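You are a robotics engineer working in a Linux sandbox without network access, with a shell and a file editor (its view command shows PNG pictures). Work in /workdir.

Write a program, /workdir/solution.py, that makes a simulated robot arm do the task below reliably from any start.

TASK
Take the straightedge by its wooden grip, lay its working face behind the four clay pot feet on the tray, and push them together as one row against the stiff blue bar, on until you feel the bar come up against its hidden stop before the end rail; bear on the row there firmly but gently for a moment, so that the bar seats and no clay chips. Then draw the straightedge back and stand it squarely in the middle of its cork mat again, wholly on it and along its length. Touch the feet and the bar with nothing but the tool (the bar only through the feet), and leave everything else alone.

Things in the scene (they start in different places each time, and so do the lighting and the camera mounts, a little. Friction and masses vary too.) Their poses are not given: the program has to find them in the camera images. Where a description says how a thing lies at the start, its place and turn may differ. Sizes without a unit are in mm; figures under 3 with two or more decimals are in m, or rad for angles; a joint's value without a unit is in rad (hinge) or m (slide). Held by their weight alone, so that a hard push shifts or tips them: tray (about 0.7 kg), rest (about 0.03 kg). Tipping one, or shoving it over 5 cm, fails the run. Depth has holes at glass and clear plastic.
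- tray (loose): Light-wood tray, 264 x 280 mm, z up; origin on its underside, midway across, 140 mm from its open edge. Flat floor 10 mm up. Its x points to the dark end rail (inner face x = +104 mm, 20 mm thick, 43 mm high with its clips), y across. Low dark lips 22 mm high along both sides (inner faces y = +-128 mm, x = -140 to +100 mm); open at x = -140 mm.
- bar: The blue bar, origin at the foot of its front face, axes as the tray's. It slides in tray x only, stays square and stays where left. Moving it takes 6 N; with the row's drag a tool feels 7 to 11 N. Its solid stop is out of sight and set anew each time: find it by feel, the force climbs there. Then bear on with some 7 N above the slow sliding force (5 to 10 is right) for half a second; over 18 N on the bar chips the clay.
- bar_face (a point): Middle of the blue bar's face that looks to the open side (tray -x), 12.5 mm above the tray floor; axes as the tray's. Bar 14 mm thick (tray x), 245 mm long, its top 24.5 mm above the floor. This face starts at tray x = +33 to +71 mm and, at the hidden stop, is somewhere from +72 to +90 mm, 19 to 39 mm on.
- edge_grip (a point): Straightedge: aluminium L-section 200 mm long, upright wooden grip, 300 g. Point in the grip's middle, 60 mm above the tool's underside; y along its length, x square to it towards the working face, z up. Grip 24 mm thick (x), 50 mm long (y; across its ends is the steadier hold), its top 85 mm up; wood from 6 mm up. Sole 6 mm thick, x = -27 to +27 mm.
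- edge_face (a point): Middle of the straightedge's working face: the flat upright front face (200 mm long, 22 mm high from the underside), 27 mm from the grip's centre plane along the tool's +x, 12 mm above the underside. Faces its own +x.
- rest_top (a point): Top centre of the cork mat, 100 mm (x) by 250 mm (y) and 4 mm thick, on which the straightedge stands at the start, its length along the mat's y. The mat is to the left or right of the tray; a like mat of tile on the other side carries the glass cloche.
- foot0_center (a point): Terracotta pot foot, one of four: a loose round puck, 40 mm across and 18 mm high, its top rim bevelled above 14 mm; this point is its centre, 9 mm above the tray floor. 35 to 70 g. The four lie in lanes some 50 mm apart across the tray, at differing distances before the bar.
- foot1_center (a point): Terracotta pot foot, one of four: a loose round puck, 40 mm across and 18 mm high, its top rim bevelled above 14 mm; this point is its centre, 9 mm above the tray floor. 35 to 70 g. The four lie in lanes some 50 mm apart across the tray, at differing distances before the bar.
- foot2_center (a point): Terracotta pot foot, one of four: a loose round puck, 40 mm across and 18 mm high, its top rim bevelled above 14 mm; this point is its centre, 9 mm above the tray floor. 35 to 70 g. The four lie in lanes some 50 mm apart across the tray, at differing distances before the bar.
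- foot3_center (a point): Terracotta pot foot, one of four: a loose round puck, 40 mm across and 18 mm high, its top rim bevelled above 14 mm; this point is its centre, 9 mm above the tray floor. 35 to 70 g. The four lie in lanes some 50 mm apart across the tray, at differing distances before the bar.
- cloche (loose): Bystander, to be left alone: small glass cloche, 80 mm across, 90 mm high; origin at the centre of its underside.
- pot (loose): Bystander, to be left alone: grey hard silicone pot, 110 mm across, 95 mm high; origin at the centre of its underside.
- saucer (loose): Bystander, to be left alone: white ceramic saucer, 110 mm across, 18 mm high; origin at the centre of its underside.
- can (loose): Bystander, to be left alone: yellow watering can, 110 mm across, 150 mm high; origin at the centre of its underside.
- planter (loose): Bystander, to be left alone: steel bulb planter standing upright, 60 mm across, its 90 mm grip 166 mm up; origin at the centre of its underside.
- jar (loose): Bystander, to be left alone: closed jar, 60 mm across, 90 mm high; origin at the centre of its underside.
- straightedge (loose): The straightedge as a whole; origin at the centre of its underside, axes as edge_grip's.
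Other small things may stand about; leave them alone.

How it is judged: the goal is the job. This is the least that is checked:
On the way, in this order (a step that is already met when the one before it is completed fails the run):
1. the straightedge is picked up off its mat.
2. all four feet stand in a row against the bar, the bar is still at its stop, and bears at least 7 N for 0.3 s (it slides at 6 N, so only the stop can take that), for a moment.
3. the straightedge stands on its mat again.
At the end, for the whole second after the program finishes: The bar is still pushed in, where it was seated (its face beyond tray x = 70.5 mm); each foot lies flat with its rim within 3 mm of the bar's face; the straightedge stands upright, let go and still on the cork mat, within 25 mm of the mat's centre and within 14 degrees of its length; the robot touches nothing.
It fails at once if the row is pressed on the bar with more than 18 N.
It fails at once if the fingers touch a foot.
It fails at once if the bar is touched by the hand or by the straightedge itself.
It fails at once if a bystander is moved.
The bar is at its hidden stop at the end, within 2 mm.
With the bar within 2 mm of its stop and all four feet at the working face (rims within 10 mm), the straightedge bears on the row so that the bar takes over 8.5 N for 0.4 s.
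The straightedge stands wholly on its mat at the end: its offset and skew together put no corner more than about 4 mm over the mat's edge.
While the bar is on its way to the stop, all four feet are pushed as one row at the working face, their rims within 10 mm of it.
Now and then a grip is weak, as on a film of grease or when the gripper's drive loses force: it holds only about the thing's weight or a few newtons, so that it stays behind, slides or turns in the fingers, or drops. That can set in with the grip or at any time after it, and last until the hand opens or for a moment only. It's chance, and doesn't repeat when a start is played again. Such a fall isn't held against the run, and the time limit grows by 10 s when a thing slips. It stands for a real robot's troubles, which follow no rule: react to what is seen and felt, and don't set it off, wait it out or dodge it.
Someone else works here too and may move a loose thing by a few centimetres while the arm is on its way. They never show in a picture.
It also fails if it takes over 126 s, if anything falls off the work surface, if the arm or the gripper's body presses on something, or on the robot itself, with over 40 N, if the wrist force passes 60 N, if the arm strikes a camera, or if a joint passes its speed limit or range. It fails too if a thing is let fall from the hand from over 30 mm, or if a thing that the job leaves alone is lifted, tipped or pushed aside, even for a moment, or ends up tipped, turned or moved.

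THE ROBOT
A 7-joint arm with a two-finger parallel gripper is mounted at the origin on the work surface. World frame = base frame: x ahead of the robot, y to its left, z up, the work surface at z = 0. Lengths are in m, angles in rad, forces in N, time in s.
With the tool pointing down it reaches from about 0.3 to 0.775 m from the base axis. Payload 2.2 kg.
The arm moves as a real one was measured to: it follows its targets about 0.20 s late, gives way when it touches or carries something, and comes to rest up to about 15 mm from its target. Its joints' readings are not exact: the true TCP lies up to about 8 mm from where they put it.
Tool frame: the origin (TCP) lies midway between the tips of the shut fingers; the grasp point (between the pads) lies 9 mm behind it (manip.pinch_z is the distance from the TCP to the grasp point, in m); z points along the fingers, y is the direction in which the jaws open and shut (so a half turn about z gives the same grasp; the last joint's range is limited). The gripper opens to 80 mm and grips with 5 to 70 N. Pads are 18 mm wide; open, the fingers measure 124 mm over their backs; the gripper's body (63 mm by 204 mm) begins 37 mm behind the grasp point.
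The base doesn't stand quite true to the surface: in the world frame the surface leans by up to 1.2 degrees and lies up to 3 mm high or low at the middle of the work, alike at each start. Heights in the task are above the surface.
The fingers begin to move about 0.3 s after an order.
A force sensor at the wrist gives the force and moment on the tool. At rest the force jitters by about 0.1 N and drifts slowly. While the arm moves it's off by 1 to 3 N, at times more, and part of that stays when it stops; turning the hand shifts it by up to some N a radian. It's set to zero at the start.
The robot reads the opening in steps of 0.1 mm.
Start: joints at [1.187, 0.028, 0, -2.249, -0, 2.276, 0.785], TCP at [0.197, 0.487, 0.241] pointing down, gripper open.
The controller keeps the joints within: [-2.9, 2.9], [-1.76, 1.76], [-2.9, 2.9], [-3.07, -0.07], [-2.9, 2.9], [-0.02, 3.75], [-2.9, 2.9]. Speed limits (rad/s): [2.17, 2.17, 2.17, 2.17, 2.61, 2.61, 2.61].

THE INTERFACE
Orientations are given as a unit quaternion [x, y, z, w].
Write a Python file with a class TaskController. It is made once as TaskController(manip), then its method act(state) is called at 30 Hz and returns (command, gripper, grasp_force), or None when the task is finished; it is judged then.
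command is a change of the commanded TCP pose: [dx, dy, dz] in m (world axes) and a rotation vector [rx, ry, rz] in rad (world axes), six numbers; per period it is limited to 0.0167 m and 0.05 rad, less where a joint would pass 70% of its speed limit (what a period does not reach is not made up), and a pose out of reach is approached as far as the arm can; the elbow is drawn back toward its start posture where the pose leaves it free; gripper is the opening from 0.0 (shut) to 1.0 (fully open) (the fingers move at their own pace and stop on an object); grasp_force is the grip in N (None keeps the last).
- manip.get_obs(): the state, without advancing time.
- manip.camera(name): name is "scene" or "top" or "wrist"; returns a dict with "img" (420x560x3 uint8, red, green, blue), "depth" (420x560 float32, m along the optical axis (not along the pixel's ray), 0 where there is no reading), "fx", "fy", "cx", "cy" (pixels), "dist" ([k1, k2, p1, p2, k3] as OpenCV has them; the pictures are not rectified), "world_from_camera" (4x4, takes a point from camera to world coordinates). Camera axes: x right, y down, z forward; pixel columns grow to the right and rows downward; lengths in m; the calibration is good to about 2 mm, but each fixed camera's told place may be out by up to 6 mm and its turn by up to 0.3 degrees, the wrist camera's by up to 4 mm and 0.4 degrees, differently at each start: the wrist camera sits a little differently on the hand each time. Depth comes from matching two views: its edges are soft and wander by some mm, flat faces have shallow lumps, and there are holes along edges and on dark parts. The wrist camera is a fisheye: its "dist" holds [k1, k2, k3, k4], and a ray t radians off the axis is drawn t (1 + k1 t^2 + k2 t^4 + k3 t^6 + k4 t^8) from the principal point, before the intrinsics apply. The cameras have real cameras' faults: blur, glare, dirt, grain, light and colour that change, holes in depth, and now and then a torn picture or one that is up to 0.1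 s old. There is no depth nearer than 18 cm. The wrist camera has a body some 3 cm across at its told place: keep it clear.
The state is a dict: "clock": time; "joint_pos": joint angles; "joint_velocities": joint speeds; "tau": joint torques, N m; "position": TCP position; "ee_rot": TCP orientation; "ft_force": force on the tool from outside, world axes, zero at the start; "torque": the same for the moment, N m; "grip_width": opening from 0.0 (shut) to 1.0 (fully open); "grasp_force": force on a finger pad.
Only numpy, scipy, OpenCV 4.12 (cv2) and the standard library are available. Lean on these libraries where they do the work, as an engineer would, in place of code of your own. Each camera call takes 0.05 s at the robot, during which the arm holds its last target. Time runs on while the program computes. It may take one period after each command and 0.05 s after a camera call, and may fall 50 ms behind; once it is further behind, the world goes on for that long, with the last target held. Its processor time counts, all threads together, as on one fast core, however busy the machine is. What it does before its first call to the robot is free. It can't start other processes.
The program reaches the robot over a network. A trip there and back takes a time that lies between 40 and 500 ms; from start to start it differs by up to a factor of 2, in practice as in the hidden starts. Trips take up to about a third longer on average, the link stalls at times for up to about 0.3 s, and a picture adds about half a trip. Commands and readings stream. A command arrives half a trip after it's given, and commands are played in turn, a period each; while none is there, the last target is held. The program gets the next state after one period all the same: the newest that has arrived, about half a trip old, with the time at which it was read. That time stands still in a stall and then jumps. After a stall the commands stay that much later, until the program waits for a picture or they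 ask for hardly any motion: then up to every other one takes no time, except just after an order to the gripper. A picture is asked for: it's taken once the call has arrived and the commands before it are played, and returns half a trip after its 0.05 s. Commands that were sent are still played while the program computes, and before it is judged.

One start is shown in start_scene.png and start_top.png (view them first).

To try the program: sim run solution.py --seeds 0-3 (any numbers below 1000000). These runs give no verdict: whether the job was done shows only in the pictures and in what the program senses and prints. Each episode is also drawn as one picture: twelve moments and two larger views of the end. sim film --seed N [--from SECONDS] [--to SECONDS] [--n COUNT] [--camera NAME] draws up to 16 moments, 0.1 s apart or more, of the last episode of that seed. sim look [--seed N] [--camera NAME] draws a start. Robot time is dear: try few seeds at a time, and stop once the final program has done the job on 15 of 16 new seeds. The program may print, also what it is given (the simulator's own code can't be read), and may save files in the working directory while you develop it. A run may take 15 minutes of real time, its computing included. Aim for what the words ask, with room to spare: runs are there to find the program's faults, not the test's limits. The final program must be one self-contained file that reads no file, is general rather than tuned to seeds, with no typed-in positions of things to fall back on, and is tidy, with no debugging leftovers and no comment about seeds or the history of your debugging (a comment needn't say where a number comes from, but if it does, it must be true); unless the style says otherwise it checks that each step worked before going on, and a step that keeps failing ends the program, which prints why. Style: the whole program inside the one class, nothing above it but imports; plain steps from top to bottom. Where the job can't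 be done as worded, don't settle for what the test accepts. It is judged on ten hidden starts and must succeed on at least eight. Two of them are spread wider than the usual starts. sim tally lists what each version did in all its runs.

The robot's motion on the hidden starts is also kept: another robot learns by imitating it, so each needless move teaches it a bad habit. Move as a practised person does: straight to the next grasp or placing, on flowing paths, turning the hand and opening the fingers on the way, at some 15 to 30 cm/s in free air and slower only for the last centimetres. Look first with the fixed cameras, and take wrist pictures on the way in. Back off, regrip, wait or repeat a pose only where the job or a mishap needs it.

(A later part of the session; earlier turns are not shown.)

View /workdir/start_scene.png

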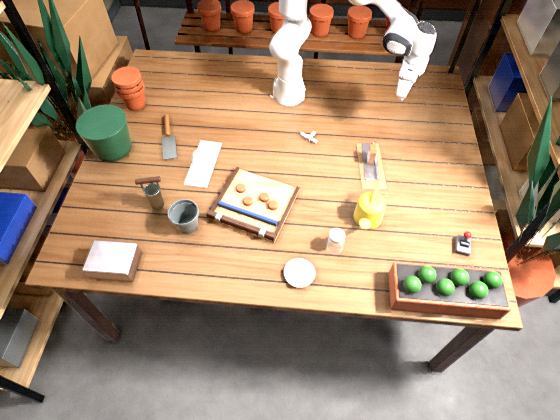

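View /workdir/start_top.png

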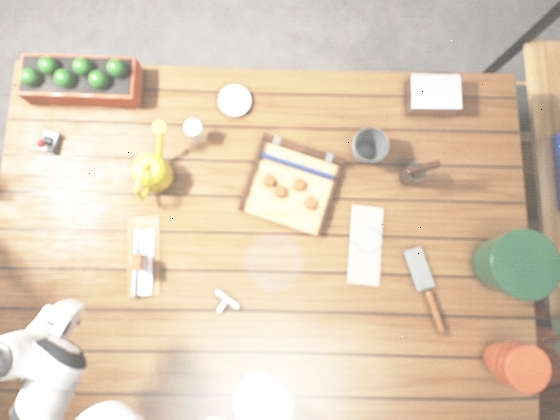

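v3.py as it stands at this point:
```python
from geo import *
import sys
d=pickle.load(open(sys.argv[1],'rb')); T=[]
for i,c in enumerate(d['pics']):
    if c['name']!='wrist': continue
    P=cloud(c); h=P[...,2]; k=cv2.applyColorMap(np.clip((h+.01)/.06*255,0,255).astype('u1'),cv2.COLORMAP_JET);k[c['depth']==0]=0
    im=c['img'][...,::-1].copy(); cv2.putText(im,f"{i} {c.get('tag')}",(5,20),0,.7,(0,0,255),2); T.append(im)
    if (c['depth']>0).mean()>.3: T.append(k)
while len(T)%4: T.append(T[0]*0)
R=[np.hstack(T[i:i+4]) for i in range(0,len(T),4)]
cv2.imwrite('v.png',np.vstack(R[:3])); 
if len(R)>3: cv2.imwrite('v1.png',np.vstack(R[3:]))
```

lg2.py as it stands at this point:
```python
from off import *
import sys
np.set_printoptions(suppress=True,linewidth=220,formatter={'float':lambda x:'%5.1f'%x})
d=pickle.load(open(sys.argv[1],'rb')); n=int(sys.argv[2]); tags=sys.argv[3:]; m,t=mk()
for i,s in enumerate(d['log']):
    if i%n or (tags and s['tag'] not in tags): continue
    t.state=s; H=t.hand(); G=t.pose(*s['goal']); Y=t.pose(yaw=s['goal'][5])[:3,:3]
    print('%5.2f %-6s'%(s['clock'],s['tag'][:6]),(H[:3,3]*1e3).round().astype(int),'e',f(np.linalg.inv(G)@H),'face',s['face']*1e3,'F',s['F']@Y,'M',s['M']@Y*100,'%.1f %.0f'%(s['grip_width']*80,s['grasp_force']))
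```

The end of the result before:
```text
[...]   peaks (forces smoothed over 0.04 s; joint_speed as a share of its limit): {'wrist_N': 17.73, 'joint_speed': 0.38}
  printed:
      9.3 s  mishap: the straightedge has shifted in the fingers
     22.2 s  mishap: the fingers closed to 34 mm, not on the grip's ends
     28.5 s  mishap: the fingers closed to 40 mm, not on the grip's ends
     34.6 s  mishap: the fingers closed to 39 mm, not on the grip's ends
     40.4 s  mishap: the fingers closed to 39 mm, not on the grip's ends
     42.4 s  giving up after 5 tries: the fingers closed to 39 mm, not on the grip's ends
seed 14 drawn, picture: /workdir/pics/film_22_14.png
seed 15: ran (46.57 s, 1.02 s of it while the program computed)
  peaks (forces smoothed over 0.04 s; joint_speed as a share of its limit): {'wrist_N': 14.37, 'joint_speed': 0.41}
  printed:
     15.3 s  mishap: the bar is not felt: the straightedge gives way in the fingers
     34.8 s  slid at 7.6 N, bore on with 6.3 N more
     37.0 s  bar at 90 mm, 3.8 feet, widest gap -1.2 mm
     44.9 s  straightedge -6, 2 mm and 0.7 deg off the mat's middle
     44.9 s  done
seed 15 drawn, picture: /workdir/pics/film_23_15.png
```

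```bash
cd /workdir; python3 v3.py data/r14.pkl; python3 marg.py 14 15; python3 lg2.py data/r14.pkl 6 | sed -n 22,75p; python3 lg2.py data/r15.pkl 6 push_row let_go | head -40
```

View /workdir/v.png

```text
run 14
   look_at_tool sc0.91 share 0.95 moved [-11.2 -13.5  17.5  -1.1  -0.2   3. ] lean [0.3 0.8]
   lay_behind_feet sc0.93 moved [ 2.6 -7.2 14.4 -0.5 -1.   1.3] x None y None z None p None 
   look_at_tool sc0.22 share 0.75 moved [-103.4 -118.3  -10.3    0.1   -0.5  -31. ] lean [0.4 0.8]
   look_at_tool sc0.79 share 0.85 moved [-20.4 -24.6  -1.2  -0.1  -0.9   6.9] lean [0.5 0.6]
   look_at_tool sc0.80 share 0.83 moved [ -3.3   1.4  -0.4  -0.5  -0.3 -19.9] lean [0.5 0.5]
   look_at_tool sc0.80 share 0.83 moved [-1.3 -3.9  0.1 -0.1 -0.1 -1.3] lean [0.5 0.5]
run 15
   look_at_tool sc0.92 share 0.96 moved [ 0.6 -5.4 15.7 -1.1 -0.1 -3.7] lean [0.3 0.4]
   lay_behind_feet sc0.93 moved [ 7.4  6.6 14.6  0.1 -1.   2. ] x (-8, 6) y (-4, 30) z (-18, 8) p (-8, 9) 
   look_at_tool sc0.85 share 0.96 moved [-0.   0.2  0.1 -0.7 -0.  -1.3] lean [0.1 0.2]
   lay_behind_feet sc0.93 moved [ 0.4 -1.4 -0.3 -0.   0.  -0.7] x (-7, 7) y (-1, 30) z (-22, 2) p (-9, 8) 
   draw_back x (-10, 4) y (-2, 30) z (-12, 4) p (-4, 12) 
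   stand_on_mat sc0.98 moved [ 0.1  1.5  0.   0.   0.  -0.1] x (-11, 3) y (-2, 30) z (-12, 4) p (-4, 12) 
   look_at_tool sc0.92 share 0.96 moved [-2.4 -0.3 -0.3  0.4 -0.3  0.1] lean [0.2 0.3]
 5.75 pick_u [597 389  67] e [  0.9   2.2   1.2   1.0   0.0  -0.3] face [  0.0   0.0   0.0] F [ -0.4   0.4  -0.9] M [ -3.8   5.1   0.4] 56.2 0
 5.94 lay_be [597 389  67] e [  1.3   2.3   0.3   1.0  -0.1  -0.3] face [ 25.1 428.8  17.5] F [ -0.8   0.9  -1.1] M [-18.7  14.6  -0.4] 49.3 70
 6.13 lay_be [597 389  67] e [  2.8   1.9 -18.8   1.1  -0.1  -0.3] face [ 25.1 428.9  17.6] F [ -0.7   0.9  -0.5] M [-17.8  15.8   0.2] 49.3 70
 6.32 lay_be [597 389  67] e [ 17.9  -2.7 -57.5   1.1  -0.2  -0.3] face [ 25.2 429.0  17.7] F [ -0.7   1.1  -0.3] M [-16.2  21.2  -1.6] 49.3 70
 6.45 lay_be [597 389  67] e [ 53.9 -12.1 -80.5   1.1  -0.3   1.4] face [ 25.2 429.1  17.7] F [ -0.8   1.5  -0.0] M [ -8.1  22.5  -3.6] 49.3 70
 6.69 lay_be [599 389  69] e [ 99.2 -15.3 -85.9   0.9  -0.4   7.4] face [ 26.8 428.7  19.6] F [  0.1   0.5  -3.6] M [ -2.3   8.9  -0.3] 49.3 70
 6.92 lay_be [607 385  97] e [143.7  -8.7 -61.7  -0.5  -1.2  16.6] face [ 34.8 423.3  48.2] F [  0.6   0.7  -6.2] M [ -3.2  -2.6   0.4] 49.3 70
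 7.12 lay_be [607 356 132] e [161.0  16.1 -28.4  -0.9  -1.6  26.6] face [ 29.0 395.2  84.0] F [  0.5   0.8  -2.9] M [ -3.3  -8.3   0.9] 49.3 70
 7.34 lay_be [596 302 144] e [146.6  44.2 -18.1  -0.3  -0.5  34.7] face [  7.8 344.2  95.4] F [ -0.8   0.7  -2.2] M [ -6.2   5.0   1.1] 49.3 70
 7.53 lay_be [584 258 145] e [133.0  74.9 -18.1  -0.3   0.4  39.8] face [-10.6 301.9  96.2] F [ -1.1   0.3  -3.1] M [ -7.3   1.4   0.2] 49.3 70
 7.73 lay_be [569 212 147] e [111.2  98.9 -16.9  -0.5   1.2  40.1] face [-31.4 256.7  98.2] F [ -0.2   1.3  -4.2] M [ -2.2  -2.2  -0.4] 49.3 70
 7.93 lay_be [555 167 151] e [ 91.7 115.4 -14.2  -0.8   1.6  37.2] face [-50.7 212.5 101.6] F [ -0.7   1.3  -3.2] M [  1.0  -4.8  -0.5] 49.3 70
 8.14 lay_be [541 120 154] e [ 76.0 121.3 -11.6  -1.1   1.7  30.1] face [-71.2 165.3 104.8] F [  0.4   1.6  -3.2] M [  0.9  -6.1  -1.0] 49.3 70
 8.34 lay_be [527  76 156] e [ 62.8 108.6  -9.3  -1.1   1.5  20.1] face [-92.1 120.9 107.4] F [  0.0   0.4  -2.8] M [  0.4  -7.3  -1.2] 49.3 70
 8.50 lay_be [517  42 158] e [ 46.6  81.0  -7.6  -0.9   1.4  12.3] face [-109.3  86.6 109.2] F [ -0.7   0.1  -2.9] M [ -0.3  -7.8  -1.2] 49.3 70
 9.35 let_go [488 -40 168] e [  1.0   7.0   3.5   0.2   0.1   0.3] face [-153.3   8.4 120.2] F [ -0.0  -0.0  -0.2] M [  0.2  -0.1   0.0] 42.9 0
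 9.53 let_go [488 -40 168] e [  1.0   7.4  15.0   0.2   0.1   0.3] face [-153.3   8.7 120.1] F [  0.1  -0.3  -0.2] M [ -0.6  -0.1   0.1] 24.7 0
 9.72 let_go [488 -40 168] e [  0.6   7.4  40.5   0.2   0.1   0.3] face [-153.3   8.5 120.1] F [  0.1  -0.3  -0.1] M [ -0.5   0.0  -0.4] 5.6 0
 9.89 let_go [488 -41 167] e [  0.1   7.0  66.7   0.2  -0.1   0.2] face [-153.5   7.7 119.6] F [  0.1  -0.2  -0.5] M [ -0.4  -1.0  -0.1] 0.4 0
10.15 let_go [485 -44 157] e [ -3.4   4.9  72.8  -0.1  -0.5  -0.1] face [-156.5   5.0 109.2] F [  0.2  -0.6   0.2] M [ -0.4   0.2  -0.6] 0.4 0
10.32 let_go [483 -45 140] e [ -5.4   3.7  62.2  -0.6  -0.2  -0.1] face [-158.6   3.4  92.5] F [ -0.0   0.1  -0.6] M [  0.7   2.2  -1.1] 0.4 0
10.54 let_go [483 -46 117] e [ -5.3   3.1  43.5  -0.8  -0.2   0.0] face [-158.5   2.7  69.0] F [ -0.1  -0.1   0.1] M [  2.4   0.1  -0.4] 0.4 0
10.75 let_go [482 -47  93] e [ -7.0   2.3  25.0  -0.8   0.1   0.1] face [-160.4   1.8  45.6] F [  0.5   0.1  -1.3] M [  1.7  -0.5  -0.5] 0.4 0
10.93 let_go [480 -47  84] e [ -8.2   2.2  20.4  -0.8   0.3   0.1] face [-161.6   1.7  36.1] F [  0.6   0.1  -0.6] M [  2.1   0.6  -1.2] 0.4 0
11.14 let_go [481 -47  80] e [ -7.2   1.9  21.6  -0.6   0.1   0.1] face [-160.5   1.5  32.6] F [  0.5   0.0  -0.0] M [  1.3  -0.5  -0.7] 0.4 0
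11.35 let_go [482 -47  76] e [ -6.3   1.5  22.5  -0.5   0.1   0.1] face [-159.4   1.2  28.7] F [  0.2  -0.4  -0.2] M [  0.8  -0.4  -0.3] 0.4 0
11.56 let_go [484 -47  72] e [ -4.9   1.2  22.4  -0.3   0.0   0.1] face [-157.9   1.0  23.8] F [ -0.2  -0.2  -0.2] M [  0.8   0.0  -0.7] 0.4 0
11.71 let_go [485 -47  68] e [ -3.6   0.9  23.6  -0.2  -0.0   0.1] face [-156.5   0.7  20.2] F [  0.4  -0.2  -0.1] M [  0.6  -0.4  -0.8] 0.4 0
11.95 let_go [487 -47  62] e [ -2.0   0.5  22.6  -0.1  -0.0   0.0] face [-154.9   0.4  14.4] F [  0.4  -0.0  -0.4] M [ -0.3  -0.3  -0.2] 0.4 0
12.14 let_go [488 -47  57] e [ -1.2   0.4  22.7  -0.0  -0.0   0.0] face [-154.0   0.3   9.8] F [  0.0  -0.1  -0.4] M [ -0.1  -0.4  -0.6] 0.4 0
12.35 let_go [488 -47  52] e [ -0.4   0.4  22.6   0.1  -0.0  -0.0] face [-153.3   0.2   4.8] F [  0.2   0.2  -0.2] M [ -0.3  -0.4  -0.7] 0.4 0
12.56 let_go [489 -47  48] e [ -0.0   0.4  22.4   0.1  -0.0  -0.1] face [-152.7   0.2  -0.1] F [  0.5  -0.4  -0.4] M [ -0.6  -0.3  -1.0] 0.4 0
12.73 let_go [489 -47  43] e [  0.2   0.4  23.0   0.2  -0.1  -0.1] face [-152.5   0.3  -4.3] F [  0.5  -0.2  -0.2] M [ -0.4   0.0  -0.9] 0.4 0
12.96 let_go [489 -47  38] e [  0.3   0.5  22.5   0.3  -0.1  -0.1] face [-152.3   0.4  -9.7] F [  0.3   0.3  -0.2] M [ -1.1  -0.0  -0.7] 0.4 0
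13.14 let_go [489 -47  34] e [  0.3   0.6  22.9   0.3  -0.1  -0.2] face [-152.2   0.4 -14.0] F [  0.1   0.2  -0.3] M [ -1.4   0.0  -0.6] 0.4 0
13.35 let_go [489 -47  29] e [  0.4   0.6  17.2   0.4  -0.1  -0.2] face [  0.0   0.0   0.0] F [ -0.3  -0.0   0.8] M [  0.5   6.0  -0.6] 0.4 3
13.53 let_go [490 -47  29] e [  1.2   0.3   5.0   0.4  -0.2  -0.2] face [  0.0   0.0   0.0] F [ -1.8   0.3   4.7] M [ 10.7  44.1  -0.1] 0.4 3
13.74 let_go [490 -47  28] e [  1.7   0.1  -0.1   0.5  -0.4  -0.3] face [  0.0   0.0   0.0] F [ -2.4   0.4   7.9] M [ 15.4  63.5   0.0] 0.4 4
13.96 let_go [491 -47  28] e [  2.4  -0.1   0.0   0.5  -0.6  -0.4] face [  0.0   0.0   0.0] F [ -2.6   0.5   9.0] M [ 16.0  70.2  -0.1] 0.4 4
14.12 let_go [492 -46  29] e [  3.4   0.2   0.0   0.5  -0.7  -0.3] face [  0.0   0.0   0.0] F [ -0.6   0.8   3.2] M [ 18.4  28.1  -0.7] 5.2 1
14.32 let_go [493 -46  29] e [  4.4   0.5   0.0   0.5  -0.8  -0.3] face [  0.0   0.0   0.0] F [  0.4   0.2  -0.6] M [ -0.5   1.2  -0.6] 23.5 0
14.53 let_go [493 -46  29] e [  4.4  -0.0   0.0   0.5  -0.8  -0.2] face [  0.0   0.0   0.0] F [  0.1   0.5  -0.1] M [  9.4   3.2  -1.4] 44.1 0
14.73 let_go [493 -45  30] e [  5.0   1.2  -0.2   0.6  -0.8  -0.1] face [  0.0   0.0   0.0] F [ -0.1   0.5   0.5] M [ 14.7   5.0  -2.0] 64.9 1
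14.95 let_go [494 -45  30] e [  5.5   0.8 -17.4   0.5  -0.9   0.0] face [  0.0   0.0   0.0] F [  0.1   0.5   0.6] M [ 12.3   4.7  -2.1] 79.6 0
15.16 let_go [494 -45  30] e [  5.9   0.1 -64.6   0.6  -0.9   0.1] face [  0.0   0.0   0.0] F [  0.1   0.3   0.6] M [ 14.1   4.7  -1.8] 80.0 0
15.36 let_go [494 -46  30] e [  6.4  -0.6 -118.1   0.5  -0.8   0.3] face [  0.0   0.0   0.0] F [  0.1   0.4   0.3] M [ 11.5   6.0  -1.9] 80.0 0
15.55 let_go [495 -47  36] e [  7.7  -2.3 -150.3   0.4  -0.8   0.6] face [  0.0   0.0   0.0] F [  0.2  -1.2  -0.8] M [ -2.1   3.5  -0.6] 80.0 0
15.75 let_go [499 -47  71] e [ 11.5  -2.9 -123.4   0.6  -0.6   0.8] face [  0.0   0.0   0.0] F [ -0.2   0.6  -2.4] M [ -1.9   1.6  -0.7] 80.0 0
15.96 look_a [501 -47 131] e [  9.0 -10.3 -63.6   0.6  -0.7  -1.6] face [  0.0   0.0   0.0] F [  0.4  -0.1  -0.9] M [ -3.3  -0.3  -0.7] 80.0 0
16.07 look_a [500 -46 161] e [-16.3 -41.5 -33.9   0.7  -0.8  -8.2] face [  0.0   0.0   0.0] F [ -1.0  -0.2   1.0] M [ -3.2   1.1  -0.4] 80.0 0
16.34 look_a [495 -46 199] e [-65.4 -72.6   3.6   0.7  -0.9 -18.0] face [  0.0   0.0   0.0] F [ -0.3   0.3   0.4] M [ -0.9   3.7  -0.6] 80.0 0
16.54 look_a [493 -46 198] e [-124.7 -86.2   3.1   0.8  -0.6 -29.4] face [  0.0   0.0   0.0] F [ -0.1  -0.5  -0.5] M [ -0.9   3.8  -0.6] 80.0 0
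16.73 look_a [494 -37 198] e [-182.1 -70.8   2.6   0.7  -0.4 -40.0] face [  0.0   0.0   0.0] F [ -0.6  -1.5  -0.5] M [ -6.3  13.1  -2.1] 80.0 0
16.91 look_a [497  -1 198] e [-211.9 -27.0   2.9   0.5  -0.3 -46.6] face [  0.0   0.0   0.0] F [ -2.6  -0.1   1.3] M [  0.1  11.2  -1.5] 80.0 0
12.18 push_r [491  -7  72] e [ -6.4  -0.4  14.3  -0.4   0.2  -0.0] face [-84.3  -0.9  10.5] F [ -0.8  -0.5   2.1] M [ 18.1   9.0   2.6] 49.3 70
12.35 push_r [491  -7  72] e [-11.8  -0.1  14.0  -0.3   0.1  -0.0] face [-83.5  -0.5  10.2] F [ -0.8  -0.5   2.8] M [ 18.8   8.6   3.3] 49.3 70
12.57 push_r [492  -7  72] e [-23.0   0.2  13.2  -0.2  -0.0  -0.1] face [-82.9  -0.1   9.9] F [ -0.6  -0.5   3.3] M [ 20.4  12.2   3.8] 49.7 5
12.76 push_r [492  -7  71] e [-34.5   0.3  11.5  -0.1  -0.0  -0.1] face [-82.3   0.1   9.4] F [ -0.7  -0.2   5.1] M [-22.0  25.6  -0.4] 49.6 5
12.92 push_r [496  -7  71] e [-43.0   0.5  10.9  -0.0  -0.2  -0.2] face [-78.7   0.3   9.5] F [ -0.7  -0.2   3.3] M [-26.7  25.4  -1.3] 49.6 5
13.14 push_r [508 -10  71] e [-42.8   0.6  10.4   0.2  -0.9  -0.4] face [-65.9   0.5   9.7] F [ -0.8  -0.3   3.8] M [-27.4  25.3  -1.5] 49.7 5
13.38 push_r [521 -14  71] e [-40.7   0.5   9.9   0.3  -1.1  -0.5] face [-51.5   0.4   9.7] F [ -0.5  -0.5   3.0] M [-30.8  26.8  -3.0] 49.7 5
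13.57 push_r [533 -17  71] e [-41.0   0.6   9.8   0.3  -1.1  -0.6] face [-39.9   0.5   9.7] F [ -1.0  -0.4   2.4] M [-32.8  26.5  -2.7] 49.7 5
13.77 push_r [543 -19  71] e [-41.7   0.8   9.9   0.3  -1.0  -0.6] face [-28.9   0.7   9.6] F [ -1.1  -0.4   1.7] M [-29.9  31.7  -3.2] 49.7 5
13.97 push_r [555 -22  71] e [-38.9   1.0  10.1   0.4  -1.0  -0.7] face [-17.3   0.9   9.7] F [ -1.4   0.3   2.3] M [-29.1  28.1  -2.6] 49.7 5
14.17 push_r [566 -25  71] e [-33.5   1.1  10.3   0.5  -0.9  -0.8] face [ -5.7   1.1   9.6] F [ -1.4   0.3   1.8] M [-30.3  30.9  -3.7] 49.7 5
14.37 push_r [577 -27  71] e [-26.5   1.3  10.3   0.5  -0.9  -0.8] face [  5.8   1.3   9.6] F [ -0.5  -0.2   3.0] M [-31.0  31.0  -4.7] 49.7 5
14.57 push_r [586 -29  71] e [-21.1   1.5   9.9   0.6  -0.9  -0.9] face [ 15.2   1.5   9.4] F [ -1.2  -0.4   3.2] M [-32.9  30.3  -4.0] 49.7 5
14.73 push_r [592 -30  71] e [-19.7   1.6   9.5   0.6  -0.9  -0.8] face [ 20.5   1.7   9.3] F [ -1.9  -0.3   4.5] M [-28.5  53.5   3.3] 49.7 5
14.96 push_r [595 -31  72] e [-19.4   1.5   9.3   0.6  -0.5  -0.7] face [ 23.3   1.6  10.1] F [ -3.4  -0.8   5.1] M [-28.5  87.6   0.5] 49.9 5
15.13 push_r [598 -32  73] e [-18.7   1.5   9.0   0.6  -0.5  -0.7] face [ 26.3   1.5  10.9] F [ -2.9  -0.6   5.4] M [-29.1  85.8  -0.0] 49.9 5
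15.38 let_go [603 -33  73] e [-13.5   1.4   9.4   0.6  -0.6  -0.7] face [ 31.7   1.5  11.9] F [ -3.0  -0.4   5.3] M [-28.3  75.4  -0.4] 49.9 5
15.57 let_go [606 -34  74] e [ -2.2   1.2   8.2   0.6  -0.6  -0.7] face [ 35.1   1.5  12.2] F [ -2.6  -0.5   5.2] M [-27.6  70.5  -1.3] 49.9 5
15.77 let_go [608 -35  74] e [ 14.8   0.7   5.4   0.6  -0.6  -0.7] face [ 37.5   1.6  12.3] F [ -2.5  -0.5   3.7] M [-27.2  66.1  -2.8] 49.9 5
15.96 let_go [609 -35  74] e [ 30.2   0.3   2.5   0.6  -0.6  -0.6] face [ 38.3   1.6  12.3] F [ -2.5  -0.6   4.4] M [-30.6  66.1  -4.2] 49.9 5
16.15 let_go [609 -35  74] e [ 37.7   0.2   0.8   0.6  -0.6  -0.6] face [ 37.9   1.7  12.1] F [ -2.2  -1.2   6.1] M [-41.3  58.0  -5.4] 49.9 5
16.37 let_go [601 -32  73] e [ 30.4   1.4  -0.2   0.6  -0.1  -0.3] face [ 29.4   3.1  11.1] F [  0.5   0.4   2.9] M [-23.9  -2.8   2.8] 49.9 5
16.56 let_go [589 -28  71] e [ 17.5   2.1  -1.8   0.6   0.3  -0.0] face [ 16.2   4.0   9.3] F [  0.2   0.4   1.4] M [-23.4  -9.1   2.6] 49.9 5
16.77 let_go [578 -25  72] e [  6.7   2.3   0.2   0.7   0.6   0.1] face [  5.1   4.3   9.6] F [ -0.2   0.0   0.8] M [ -9.8   2.5   1.1] 49.9 5
16.98 let_go [576 -24  72] e [  3.7   2.1   5.1   0.7   0.6   0.2] face [  2.1   4.0   9.6] F [  0.2  -0.4   0.4] M [ -7.8   2.3   0.1] 49.9 5
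17.15 let_go [575 -24  72] e [  3.5   2.1   9.8   0.7   0.6   0.2] face [  1.9   4.0   9.6] F [  0.3  -0.2   0.6] M [ -7.8   0.7  -0.0] 49.9 5
17.37 let_go [575 -25  71] e [  3.6   1.9  14.1   0.6   0.3   0.4] face [  2.4   3.7   9.2] F [ -0.5  -0.0   2.8] M [-20.9  11.9  -3.0] 49.9 5
17.57 let_go [576 -25  71] e [  3.8   1.7  18.3   0.5  -0.1   0.6] face [  2.8   3.6   8.8] F [ -0.6  -0.3   4.6] M [-22.8  17.5  -2.0] 49.9 5
17.73 let_go [575 -25  70] e [  3.1   1.4   8.2   0.5  -0.2   0.6] face [  0.0   0.0   0.0] F [ -0.7   0.3   4.9] M [-18.3  15.0  -0.6] 49.9 5
17.97 let_go [575 -25  69] e [  3.2   1.2  -0.0   0.5  -0.5   0.5] face [  0.0   0.0   0.0] F [ -1.6  -0.1   9.9] M [-10.6  38.3   1.9] 49.3 70
18.17 let_go [575 -25  69] e [  3.4   1.2  -0.0   0.5  -0.5   0.5] face [  0.0   0.0   0.0] F [ -0.3   0.3   6.9] M [  3.7  11.4   3.8] 49.3 70
18.35 let_go [575 -25  70] e [  3.7   1.3  -0.0   0.5  -0.6   0.4] face [  0.0   0.0   0.0] F [  0.0  -0.1   2.6] M [ -2.5   7.2   0.2] 59.3 0
18.54 let_go [576 -25  72] e [  4.3   1.4  -3.3   0.5  -0.8   0.4] face [  0.0   0.0   0.0] F [  0.3  -0.2   2.6] M [ -2.8   6.8   0.4] 77.3 0
18.76 let_go [576 -25  72] e [  4.2   1.1 -37.7   0.5  -0.8   0.4] face [  0.0   0.0   0.0] F [ -0.0   0.1   2.8] M [ -2.9   7.7   0.8] 80.0 0
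18.98 let_go [576 -25  74] e [  4.2   0.6 -89.1   0.4  -0.9   0.3] face [  0.0   0.0   0.0] F [ -0.4  -0.2   2.6] M [ -3.0   7.4   0.9] 80.0 0
19.13 let_go [576 -25  83] e [  4.3   0.6 -108.9   0.4  -0.8   0.3] face [  0.0   0.0   0.0] F [ -0.1   0.0   0.9] M [ -3.0   8.1   0.6] 80.0 0
27.08 push_r [499  -9  73] e [ -5.8   0.1  10.6  -0.4  -0.1  -0.5] face [-72.3  -0.6   9.6] F [ -0.4   0.2   3.3] M [ -0.5  12.7   0.9] 49.3 70
27.30 push_r [499  -9  73] e [-16.2   0.2   9.7  -0.4  -0.2  -0.5] face [-72.0  -0.5   9.7] F [ -0.7  -0.0   5.2] M [-12.9  23.8   0.8] 49.3 70
27.50 push_r [500  -9  73] e [-27.3   0.3   8.3  -0.4  -0.3  -0.5] face [-71.1  -0.5   9.7] F [ -0.9   0.2   5.5] M [-24.7  30.4   0.6] 49.3 70
27.69 push_r [505 -10  73] e [-34.0   0.3   7.3  -0.3  -0.6  -0.6] face [-65.5  -0.4  10.0] F [ -1.5   0.1   4.9] M [-44.7  41.3  -3.5] 49.3 70
Exception ignored on flushing sys.stdout:
BrokenPipeError: [Errno 32] Broken pipe
```

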